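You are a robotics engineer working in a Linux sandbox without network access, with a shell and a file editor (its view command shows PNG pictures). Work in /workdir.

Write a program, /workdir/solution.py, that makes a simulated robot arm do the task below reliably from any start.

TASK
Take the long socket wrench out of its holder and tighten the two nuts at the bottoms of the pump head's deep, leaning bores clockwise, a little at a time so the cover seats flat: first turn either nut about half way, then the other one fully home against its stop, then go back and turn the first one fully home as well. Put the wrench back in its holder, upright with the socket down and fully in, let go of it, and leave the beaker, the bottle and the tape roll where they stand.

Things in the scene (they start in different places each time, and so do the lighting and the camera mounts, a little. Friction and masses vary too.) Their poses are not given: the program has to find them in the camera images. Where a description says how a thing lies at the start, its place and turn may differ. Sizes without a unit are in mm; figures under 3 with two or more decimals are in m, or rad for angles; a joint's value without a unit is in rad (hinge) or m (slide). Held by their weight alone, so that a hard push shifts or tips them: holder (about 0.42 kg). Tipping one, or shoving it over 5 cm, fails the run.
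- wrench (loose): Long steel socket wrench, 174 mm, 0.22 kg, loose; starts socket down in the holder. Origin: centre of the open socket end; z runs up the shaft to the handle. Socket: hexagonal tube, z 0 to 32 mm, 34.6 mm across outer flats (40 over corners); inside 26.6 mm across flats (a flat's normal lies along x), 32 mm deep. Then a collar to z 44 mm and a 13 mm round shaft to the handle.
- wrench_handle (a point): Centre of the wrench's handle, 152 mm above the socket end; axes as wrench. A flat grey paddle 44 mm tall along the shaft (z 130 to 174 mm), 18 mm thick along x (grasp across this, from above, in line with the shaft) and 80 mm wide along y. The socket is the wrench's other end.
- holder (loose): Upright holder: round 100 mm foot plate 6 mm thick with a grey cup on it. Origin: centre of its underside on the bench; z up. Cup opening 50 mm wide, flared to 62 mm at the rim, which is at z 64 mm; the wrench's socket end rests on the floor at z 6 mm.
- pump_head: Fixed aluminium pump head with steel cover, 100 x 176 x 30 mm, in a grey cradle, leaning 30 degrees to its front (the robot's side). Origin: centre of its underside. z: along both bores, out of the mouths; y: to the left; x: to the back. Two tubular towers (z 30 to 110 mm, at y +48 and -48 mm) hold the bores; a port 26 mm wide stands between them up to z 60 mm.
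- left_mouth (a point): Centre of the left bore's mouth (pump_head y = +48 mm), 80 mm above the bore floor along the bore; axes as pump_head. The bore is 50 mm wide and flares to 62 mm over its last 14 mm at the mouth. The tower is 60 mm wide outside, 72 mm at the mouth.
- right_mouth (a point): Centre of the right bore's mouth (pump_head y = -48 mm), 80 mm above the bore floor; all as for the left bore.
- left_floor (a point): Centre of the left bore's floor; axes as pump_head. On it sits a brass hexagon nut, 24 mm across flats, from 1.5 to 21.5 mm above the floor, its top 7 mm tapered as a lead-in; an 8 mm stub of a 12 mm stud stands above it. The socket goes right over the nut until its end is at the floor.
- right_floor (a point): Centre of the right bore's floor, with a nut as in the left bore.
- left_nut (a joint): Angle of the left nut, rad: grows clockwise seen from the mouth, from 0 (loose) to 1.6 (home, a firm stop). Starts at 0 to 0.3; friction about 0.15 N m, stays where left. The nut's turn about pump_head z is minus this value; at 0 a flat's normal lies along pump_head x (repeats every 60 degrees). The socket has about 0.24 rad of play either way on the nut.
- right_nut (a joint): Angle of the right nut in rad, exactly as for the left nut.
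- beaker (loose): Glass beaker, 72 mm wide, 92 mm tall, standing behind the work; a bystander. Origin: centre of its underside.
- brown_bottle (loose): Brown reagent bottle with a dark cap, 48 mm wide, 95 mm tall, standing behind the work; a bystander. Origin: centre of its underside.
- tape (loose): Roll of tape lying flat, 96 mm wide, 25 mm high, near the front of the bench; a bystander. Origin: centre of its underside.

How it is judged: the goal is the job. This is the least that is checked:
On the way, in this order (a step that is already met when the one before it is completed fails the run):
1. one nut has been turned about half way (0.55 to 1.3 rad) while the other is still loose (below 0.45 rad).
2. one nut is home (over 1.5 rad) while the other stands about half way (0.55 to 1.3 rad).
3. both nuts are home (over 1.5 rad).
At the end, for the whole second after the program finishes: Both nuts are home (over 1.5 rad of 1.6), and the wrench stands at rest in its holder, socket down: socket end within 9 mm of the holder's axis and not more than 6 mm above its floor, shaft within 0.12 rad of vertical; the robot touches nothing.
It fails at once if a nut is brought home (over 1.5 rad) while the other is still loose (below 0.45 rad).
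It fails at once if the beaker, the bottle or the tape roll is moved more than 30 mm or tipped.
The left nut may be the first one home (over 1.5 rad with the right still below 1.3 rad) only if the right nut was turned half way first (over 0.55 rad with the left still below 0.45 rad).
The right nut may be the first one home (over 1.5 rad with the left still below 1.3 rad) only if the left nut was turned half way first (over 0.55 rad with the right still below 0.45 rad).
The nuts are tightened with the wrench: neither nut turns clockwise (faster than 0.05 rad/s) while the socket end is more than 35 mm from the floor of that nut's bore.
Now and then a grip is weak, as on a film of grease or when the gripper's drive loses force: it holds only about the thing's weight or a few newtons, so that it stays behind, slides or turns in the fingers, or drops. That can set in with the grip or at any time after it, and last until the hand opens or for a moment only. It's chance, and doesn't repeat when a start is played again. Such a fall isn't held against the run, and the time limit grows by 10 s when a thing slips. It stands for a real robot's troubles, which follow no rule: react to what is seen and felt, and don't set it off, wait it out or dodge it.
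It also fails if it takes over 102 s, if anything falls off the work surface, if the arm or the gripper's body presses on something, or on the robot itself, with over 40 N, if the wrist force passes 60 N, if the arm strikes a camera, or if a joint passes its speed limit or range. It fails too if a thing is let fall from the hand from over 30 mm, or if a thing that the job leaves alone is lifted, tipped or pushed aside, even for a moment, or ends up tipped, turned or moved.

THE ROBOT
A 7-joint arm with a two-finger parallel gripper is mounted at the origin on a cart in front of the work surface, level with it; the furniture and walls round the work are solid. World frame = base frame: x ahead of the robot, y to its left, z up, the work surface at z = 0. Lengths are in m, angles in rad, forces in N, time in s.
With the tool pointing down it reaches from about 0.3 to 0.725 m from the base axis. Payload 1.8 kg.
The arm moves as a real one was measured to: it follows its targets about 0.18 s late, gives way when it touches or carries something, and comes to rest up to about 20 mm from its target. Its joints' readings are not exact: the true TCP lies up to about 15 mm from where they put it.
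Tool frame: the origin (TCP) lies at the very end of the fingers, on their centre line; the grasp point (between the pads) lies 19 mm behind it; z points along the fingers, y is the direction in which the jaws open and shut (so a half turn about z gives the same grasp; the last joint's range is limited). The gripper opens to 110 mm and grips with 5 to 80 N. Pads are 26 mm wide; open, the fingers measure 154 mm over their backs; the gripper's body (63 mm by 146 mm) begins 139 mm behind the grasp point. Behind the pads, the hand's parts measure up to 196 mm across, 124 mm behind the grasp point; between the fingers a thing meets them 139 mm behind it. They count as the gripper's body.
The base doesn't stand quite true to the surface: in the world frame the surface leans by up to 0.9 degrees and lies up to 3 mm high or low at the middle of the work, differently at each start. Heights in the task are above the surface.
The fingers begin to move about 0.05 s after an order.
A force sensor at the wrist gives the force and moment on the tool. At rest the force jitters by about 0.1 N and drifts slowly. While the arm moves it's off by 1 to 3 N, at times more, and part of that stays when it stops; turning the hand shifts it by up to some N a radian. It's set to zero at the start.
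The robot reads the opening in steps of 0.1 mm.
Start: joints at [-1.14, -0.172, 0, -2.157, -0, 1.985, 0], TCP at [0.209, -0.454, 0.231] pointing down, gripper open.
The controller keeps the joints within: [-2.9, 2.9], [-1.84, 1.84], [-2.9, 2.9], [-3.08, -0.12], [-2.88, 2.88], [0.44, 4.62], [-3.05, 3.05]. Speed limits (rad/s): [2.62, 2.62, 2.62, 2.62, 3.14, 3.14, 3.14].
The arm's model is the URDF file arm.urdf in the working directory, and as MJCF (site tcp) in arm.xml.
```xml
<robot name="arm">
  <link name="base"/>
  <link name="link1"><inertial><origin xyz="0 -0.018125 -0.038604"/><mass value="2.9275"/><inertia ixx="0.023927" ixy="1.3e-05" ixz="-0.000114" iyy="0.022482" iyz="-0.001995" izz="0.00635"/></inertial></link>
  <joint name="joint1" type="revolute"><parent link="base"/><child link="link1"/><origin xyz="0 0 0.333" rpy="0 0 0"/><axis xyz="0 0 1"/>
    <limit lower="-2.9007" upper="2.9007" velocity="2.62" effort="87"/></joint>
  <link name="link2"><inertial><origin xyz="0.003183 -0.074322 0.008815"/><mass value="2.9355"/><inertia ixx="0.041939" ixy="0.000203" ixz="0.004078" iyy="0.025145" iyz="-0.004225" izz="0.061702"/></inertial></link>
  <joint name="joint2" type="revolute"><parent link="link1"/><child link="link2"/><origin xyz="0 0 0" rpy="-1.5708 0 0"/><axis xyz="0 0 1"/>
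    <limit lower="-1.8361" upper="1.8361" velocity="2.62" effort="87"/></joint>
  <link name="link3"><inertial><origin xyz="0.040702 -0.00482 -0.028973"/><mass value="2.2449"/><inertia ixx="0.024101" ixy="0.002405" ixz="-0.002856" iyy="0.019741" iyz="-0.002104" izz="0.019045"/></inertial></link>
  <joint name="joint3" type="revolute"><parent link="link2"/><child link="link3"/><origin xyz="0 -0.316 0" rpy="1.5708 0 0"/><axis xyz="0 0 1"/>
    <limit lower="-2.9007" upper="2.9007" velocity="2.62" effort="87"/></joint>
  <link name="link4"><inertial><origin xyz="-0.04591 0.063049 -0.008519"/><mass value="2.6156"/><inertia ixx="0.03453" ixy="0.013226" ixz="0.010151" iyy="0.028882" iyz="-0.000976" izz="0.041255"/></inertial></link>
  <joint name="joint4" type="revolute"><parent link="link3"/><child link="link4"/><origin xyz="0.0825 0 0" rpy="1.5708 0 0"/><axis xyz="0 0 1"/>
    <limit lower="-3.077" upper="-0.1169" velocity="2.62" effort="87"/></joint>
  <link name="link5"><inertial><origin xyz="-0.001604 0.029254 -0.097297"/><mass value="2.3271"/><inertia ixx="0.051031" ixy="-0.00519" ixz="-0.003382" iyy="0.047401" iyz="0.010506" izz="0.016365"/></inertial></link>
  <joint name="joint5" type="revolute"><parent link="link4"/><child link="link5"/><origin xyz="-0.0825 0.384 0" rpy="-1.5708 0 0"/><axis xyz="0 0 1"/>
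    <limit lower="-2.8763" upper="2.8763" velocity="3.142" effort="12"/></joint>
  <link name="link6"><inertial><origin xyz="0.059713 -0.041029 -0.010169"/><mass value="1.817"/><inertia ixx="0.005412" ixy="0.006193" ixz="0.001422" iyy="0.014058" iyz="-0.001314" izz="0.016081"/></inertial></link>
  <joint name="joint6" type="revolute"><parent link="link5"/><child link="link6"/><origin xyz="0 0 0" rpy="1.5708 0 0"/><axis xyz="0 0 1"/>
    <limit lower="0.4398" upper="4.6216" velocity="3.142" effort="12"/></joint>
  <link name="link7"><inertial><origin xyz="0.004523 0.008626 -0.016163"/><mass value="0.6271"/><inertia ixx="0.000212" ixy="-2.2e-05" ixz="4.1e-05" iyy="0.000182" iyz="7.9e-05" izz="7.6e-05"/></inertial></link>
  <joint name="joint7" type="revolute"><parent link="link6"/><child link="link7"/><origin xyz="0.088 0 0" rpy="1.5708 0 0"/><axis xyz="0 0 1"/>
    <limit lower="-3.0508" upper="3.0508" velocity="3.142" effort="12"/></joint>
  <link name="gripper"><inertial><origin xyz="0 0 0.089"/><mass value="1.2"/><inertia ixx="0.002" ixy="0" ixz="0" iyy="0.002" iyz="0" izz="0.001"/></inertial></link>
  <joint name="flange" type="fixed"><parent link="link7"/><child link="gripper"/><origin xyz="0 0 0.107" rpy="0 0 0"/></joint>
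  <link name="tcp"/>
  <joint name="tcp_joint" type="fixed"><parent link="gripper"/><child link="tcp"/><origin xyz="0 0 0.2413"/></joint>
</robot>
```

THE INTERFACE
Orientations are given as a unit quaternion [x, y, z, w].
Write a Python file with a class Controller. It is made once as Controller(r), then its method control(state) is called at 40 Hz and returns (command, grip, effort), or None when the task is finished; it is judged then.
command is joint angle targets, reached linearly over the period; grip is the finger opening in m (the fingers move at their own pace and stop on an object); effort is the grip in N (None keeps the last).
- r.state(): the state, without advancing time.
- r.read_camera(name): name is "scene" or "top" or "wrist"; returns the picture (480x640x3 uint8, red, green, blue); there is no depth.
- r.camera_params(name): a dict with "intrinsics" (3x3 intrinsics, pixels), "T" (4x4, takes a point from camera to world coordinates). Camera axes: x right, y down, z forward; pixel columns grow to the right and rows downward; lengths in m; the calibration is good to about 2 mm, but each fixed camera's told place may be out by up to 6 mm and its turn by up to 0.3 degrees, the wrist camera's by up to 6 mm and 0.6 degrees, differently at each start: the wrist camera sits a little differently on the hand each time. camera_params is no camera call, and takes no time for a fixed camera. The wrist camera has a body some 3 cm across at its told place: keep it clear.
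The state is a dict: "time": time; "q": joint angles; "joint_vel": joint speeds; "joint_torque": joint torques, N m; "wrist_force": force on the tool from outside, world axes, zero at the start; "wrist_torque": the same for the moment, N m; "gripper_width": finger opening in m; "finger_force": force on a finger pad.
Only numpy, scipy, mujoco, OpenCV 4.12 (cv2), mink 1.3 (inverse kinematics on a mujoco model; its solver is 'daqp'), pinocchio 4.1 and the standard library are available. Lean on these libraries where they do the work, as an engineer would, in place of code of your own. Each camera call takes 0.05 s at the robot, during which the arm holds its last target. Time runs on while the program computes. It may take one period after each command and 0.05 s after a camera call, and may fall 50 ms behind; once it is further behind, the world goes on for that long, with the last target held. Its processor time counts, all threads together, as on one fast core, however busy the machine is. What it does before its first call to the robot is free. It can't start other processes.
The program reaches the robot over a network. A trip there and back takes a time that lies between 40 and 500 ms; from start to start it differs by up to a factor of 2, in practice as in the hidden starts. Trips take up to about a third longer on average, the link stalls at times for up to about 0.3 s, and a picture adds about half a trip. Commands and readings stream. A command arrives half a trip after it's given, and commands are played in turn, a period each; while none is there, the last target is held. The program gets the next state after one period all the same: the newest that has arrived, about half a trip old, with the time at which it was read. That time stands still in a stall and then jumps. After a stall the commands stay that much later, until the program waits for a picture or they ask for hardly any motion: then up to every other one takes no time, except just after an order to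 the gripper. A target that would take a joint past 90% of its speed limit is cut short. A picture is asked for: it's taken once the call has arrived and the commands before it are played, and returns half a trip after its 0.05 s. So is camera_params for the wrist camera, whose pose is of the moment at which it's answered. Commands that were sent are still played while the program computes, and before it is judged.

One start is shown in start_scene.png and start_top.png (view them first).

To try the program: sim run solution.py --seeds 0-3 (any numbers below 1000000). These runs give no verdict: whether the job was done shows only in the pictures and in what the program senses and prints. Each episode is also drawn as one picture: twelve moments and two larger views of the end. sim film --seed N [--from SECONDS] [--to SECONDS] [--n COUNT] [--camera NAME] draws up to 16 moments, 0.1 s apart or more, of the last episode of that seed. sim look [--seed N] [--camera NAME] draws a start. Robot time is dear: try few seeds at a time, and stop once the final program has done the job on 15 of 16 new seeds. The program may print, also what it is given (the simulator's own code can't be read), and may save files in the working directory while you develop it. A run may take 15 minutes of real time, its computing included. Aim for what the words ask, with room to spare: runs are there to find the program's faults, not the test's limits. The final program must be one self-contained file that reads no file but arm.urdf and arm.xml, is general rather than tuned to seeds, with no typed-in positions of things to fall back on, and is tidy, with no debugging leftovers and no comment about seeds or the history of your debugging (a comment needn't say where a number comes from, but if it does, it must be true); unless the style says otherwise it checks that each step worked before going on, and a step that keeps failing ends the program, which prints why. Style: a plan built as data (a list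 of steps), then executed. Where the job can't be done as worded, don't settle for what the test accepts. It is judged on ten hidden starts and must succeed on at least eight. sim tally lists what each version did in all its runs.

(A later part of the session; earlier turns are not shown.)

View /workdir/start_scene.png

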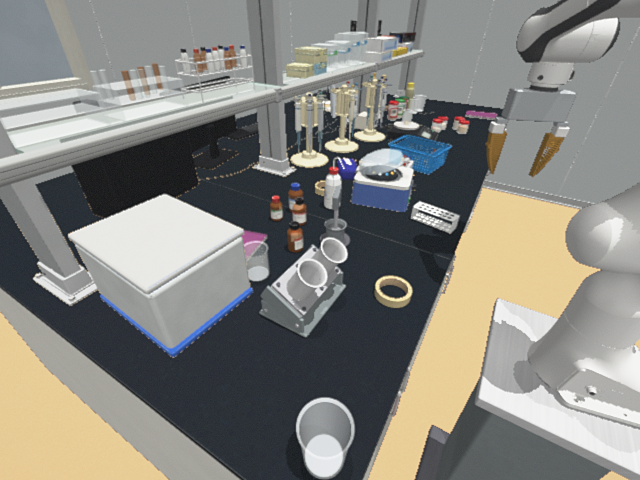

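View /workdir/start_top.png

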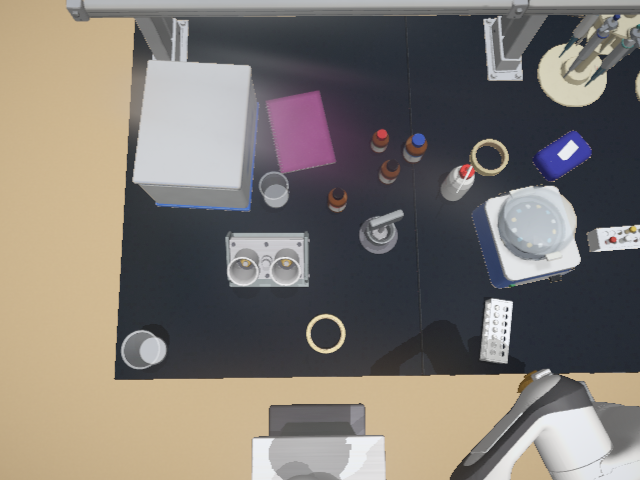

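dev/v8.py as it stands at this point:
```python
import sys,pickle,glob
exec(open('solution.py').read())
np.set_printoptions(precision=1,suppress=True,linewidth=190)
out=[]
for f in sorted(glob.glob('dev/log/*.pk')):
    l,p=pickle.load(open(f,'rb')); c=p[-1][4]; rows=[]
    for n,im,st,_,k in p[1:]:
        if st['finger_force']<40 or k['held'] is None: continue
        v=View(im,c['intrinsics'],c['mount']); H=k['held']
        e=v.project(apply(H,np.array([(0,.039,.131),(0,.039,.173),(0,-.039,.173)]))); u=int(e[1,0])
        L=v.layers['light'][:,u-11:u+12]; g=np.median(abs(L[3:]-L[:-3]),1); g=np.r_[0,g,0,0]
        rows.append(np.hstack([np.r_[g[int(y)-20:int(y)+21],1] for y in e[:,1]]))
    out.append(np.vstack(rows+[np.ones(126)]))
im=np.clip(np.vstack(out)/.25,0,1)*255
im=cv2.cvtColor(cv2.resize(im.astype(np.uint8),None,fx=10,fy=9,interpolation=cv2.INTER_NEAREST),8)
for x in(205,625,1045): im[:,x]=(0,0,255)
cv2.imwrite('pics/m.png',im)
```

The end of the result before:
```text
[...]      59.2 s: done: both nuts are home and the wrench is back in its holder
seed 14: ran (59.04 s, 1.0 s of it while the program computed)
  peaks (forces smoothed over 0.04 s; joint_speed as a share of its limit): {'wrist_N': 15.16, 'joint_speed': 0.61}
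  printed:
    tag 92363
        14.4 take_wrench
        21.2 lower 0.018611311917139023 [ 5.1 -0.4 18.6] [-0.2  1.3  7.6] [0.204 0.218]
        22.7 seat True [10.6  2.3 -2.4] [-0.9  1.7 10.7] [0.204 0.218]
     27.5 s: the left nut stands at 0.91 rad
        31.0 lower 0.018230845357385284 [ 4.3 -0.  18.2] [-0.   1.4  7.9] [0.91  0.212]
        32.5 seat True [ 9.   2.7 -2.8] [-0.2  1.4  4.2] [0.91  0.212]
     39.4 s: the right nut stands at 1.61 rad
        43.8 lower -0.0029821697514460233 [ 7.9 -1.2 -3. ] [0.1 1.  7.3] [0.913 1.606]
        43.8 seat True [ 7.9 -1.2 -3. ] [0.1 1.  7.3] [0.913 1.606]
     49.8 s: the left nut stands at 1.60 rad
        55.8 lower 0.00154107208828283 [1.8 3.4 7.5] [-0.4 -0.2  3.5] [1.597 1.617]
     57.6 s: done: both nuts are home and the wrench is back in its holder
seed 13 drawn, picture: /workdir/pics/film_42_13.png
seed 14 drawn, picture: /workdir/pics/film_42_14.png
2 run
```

```bash
cd /workdir; cat > dev/v9.py <<'E'
import sys,pickle,glob
exec(open('solution.py').read())
np.set_printoptions(precision=1,suppress=True,linewidth=190)
for f in sorted(glob.glob('dev/log/*.pk')):
    l,p=pickle.load(open(f,'rb')); arm=Arm(l[0][0]); c=p[-1][4]; p=[x for x in p if x[0]=='wrist']
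    i=[k for k,x in enumerate(l) if x[0]['finger_force']>70][0]+4; T=l[i][3]
    lean=T[2,:2]*150   # where plumb-down tip lies in tool xy, negated
    res=[]
    for n,im,st,_,k in p:
        if st['finger_force']<40 or k['held'] is None: continue
        A=arm.forward(st['q']); P=k['pump']; rel=inv(P)@A
        if .03<abs(rel[1,3])<.06 and abs(rel[0,3])<.02 and st['time']<46:
            v=View(im,c['intrinsics'],A@c['mount']); a=np.array(list(k['nuts'].values()))
            P=fit_pump([v],P,a,(.01,.002,.005),(8,5,3,2))[0]@pose((0,np.sign(rel[1,3])*.048,0))
            for x in l:
                if st['time']<x[0]['time']<st['time']+6 and x[4] is not None and (inv(P)@x[3]@x[4])[2,3]<.002:
                    res.append((inv(x[3]@x[4]@GRASP)@P)[:2,3]*1e3); break
    V=[View(x[1],c['intrinsics'],arm.forward(x[2]['q'])@c['mount']) for x in p[3:5]]
    k=[x for x in p if x[4]['held'] is not None][0][4]; H=pose(k['holder'][:3,3]); W=T@k['held']; W=pose(W[:3,3],(0,0,heading(W)))
    out=[]
    for vs in(V[:1],V[1:],V):
        x,sh=fit(vs,lambda x:holder_parts(pose(x[:3])@H)+handle_parts(pose(x[[3,4,2]])@W@spin(x[5])),[.02]*5+[.2],(10,5,3,2))
        out.append(((W[:3,3]+x[[3,4,2]]-H[:3,3]-x[:3])@T[:3,:3])[:2]*1e3)
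    print(f[-8:-3],'plumb tip',-lean,'true tip',np.mean(res,0),'handle-holder',*out,'H',H[:3,3]*1e3,'toolx',T[:2,0])
E
OMP_NUM_THREADS=1 python dev/v9.py
```

```text
02664 plumb tip [-2.4  1.2] true tip [-0.9  2.1] handle-holder [-2.1  2. ] [-2.   1.9] [-2.3  2. ] H [ 688.4 -221.    -2.4] toolx [ 0.2 -1. ]
06088 plumb tip [ 1.1 -5.3] true tip [0.1 1.8] handle-holder [ 1.1 -6.2] [3.6 0.1] [ 1.  -6.7] H [533.1 196.2   2. ] toolx [-0.  1.]
08171 plumb tip [0.2 0.2] true tip [6.  5.6] handle-holder [-1.  -3.4] [ 0.2 -3.7] [-0.5 -4.7] H [582.6 247.9  -1.3] toolx [0.5 0.9]
08524 plumb tip [-3.9 -0.4] true tip [-0.  2.] handle-holder [-4.4 -1.2] [ 2.3 -1.3] [-5.2 -1.5] H [ 604.7 -253.5    3. ] toolx [ 0.5 -0.9]
14195 plumb tip [ 3.9 -2.3] true tip [1.6 2.2] handle-holder [ 4.4 -2.9] [ 3.9 -2.6] [ 5.  -2.7] H [ 579.2 -305.8    6.4] toolx [0.5 0.9]
17190 plumb tip [-0.7 -4.4] true tip [1.3 2. ] handle-holder [-1.4 -2.7] [ 2.8 -1.8] [ 0.  -3.1] H [594.9 189.5   8.3] toolx [0.3 1. ]
25294 plumb tip [ 3.  -0.7] true tip [2.  1.9] handle-holder [ 2.2 -1.8] [ 2.5 -1.5] [ 2.3 -1.6] H [ 535.2 -125.4    9.7] toolx [0.3 0.9]
29444 plumb tip [-3.2  0.4] true tip [-1.4  1.5] handle-holder [-2.8  1.5] [-1.   1.3] [-3.3  1.3] H [ 655.4 -275.9    1.9] toolx [-0.2 -1. ]
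38256 plumb tip [ 2.8 -2.1] true tip [ 11.1 -21.1] handle-holder [ 2.9 -2.5] [ 6.6 -2.5] [ 3.  -2.5] H [ 625.6 -304.2    6.4] toolx [0.6 0.8]
40136 plumb tip [ 0.8 -3.2] true tip [-0.5  1.7] handle-holder [ 0.8 -3.2] [ 1.2 -3.8] [ 1.  -3.6] H [558.4 111.6   1.5] toolx [0.5 0.9]
92363 plumb tip [-0.8 -6.4] true tip [ 1.  23.1] handle-holder [-1.3 -3.6] [1.7 0.6] [ 2.5 -1.6] H [651.7 238.4   1.5] toolx [0.6 0.8]
92819 plumb tip [ 3.2 -4.4] true tip [1.1 2.3] handle-holder [ 2.7 -4.9] [ 3.1 -5.7] [ 3.2 -5.7] H [619.2 188.5   5.9] toolx [-0.1  1. ]
95063 plumb tip [-5.1  1.8] true tip [-2.7  1.4] handle-holder [-5.1  2.8] [1.7 2. ] [-5.2  2.8] H [ 572.4 -230.7   -1.7] toolx [ 0. -1.]
```

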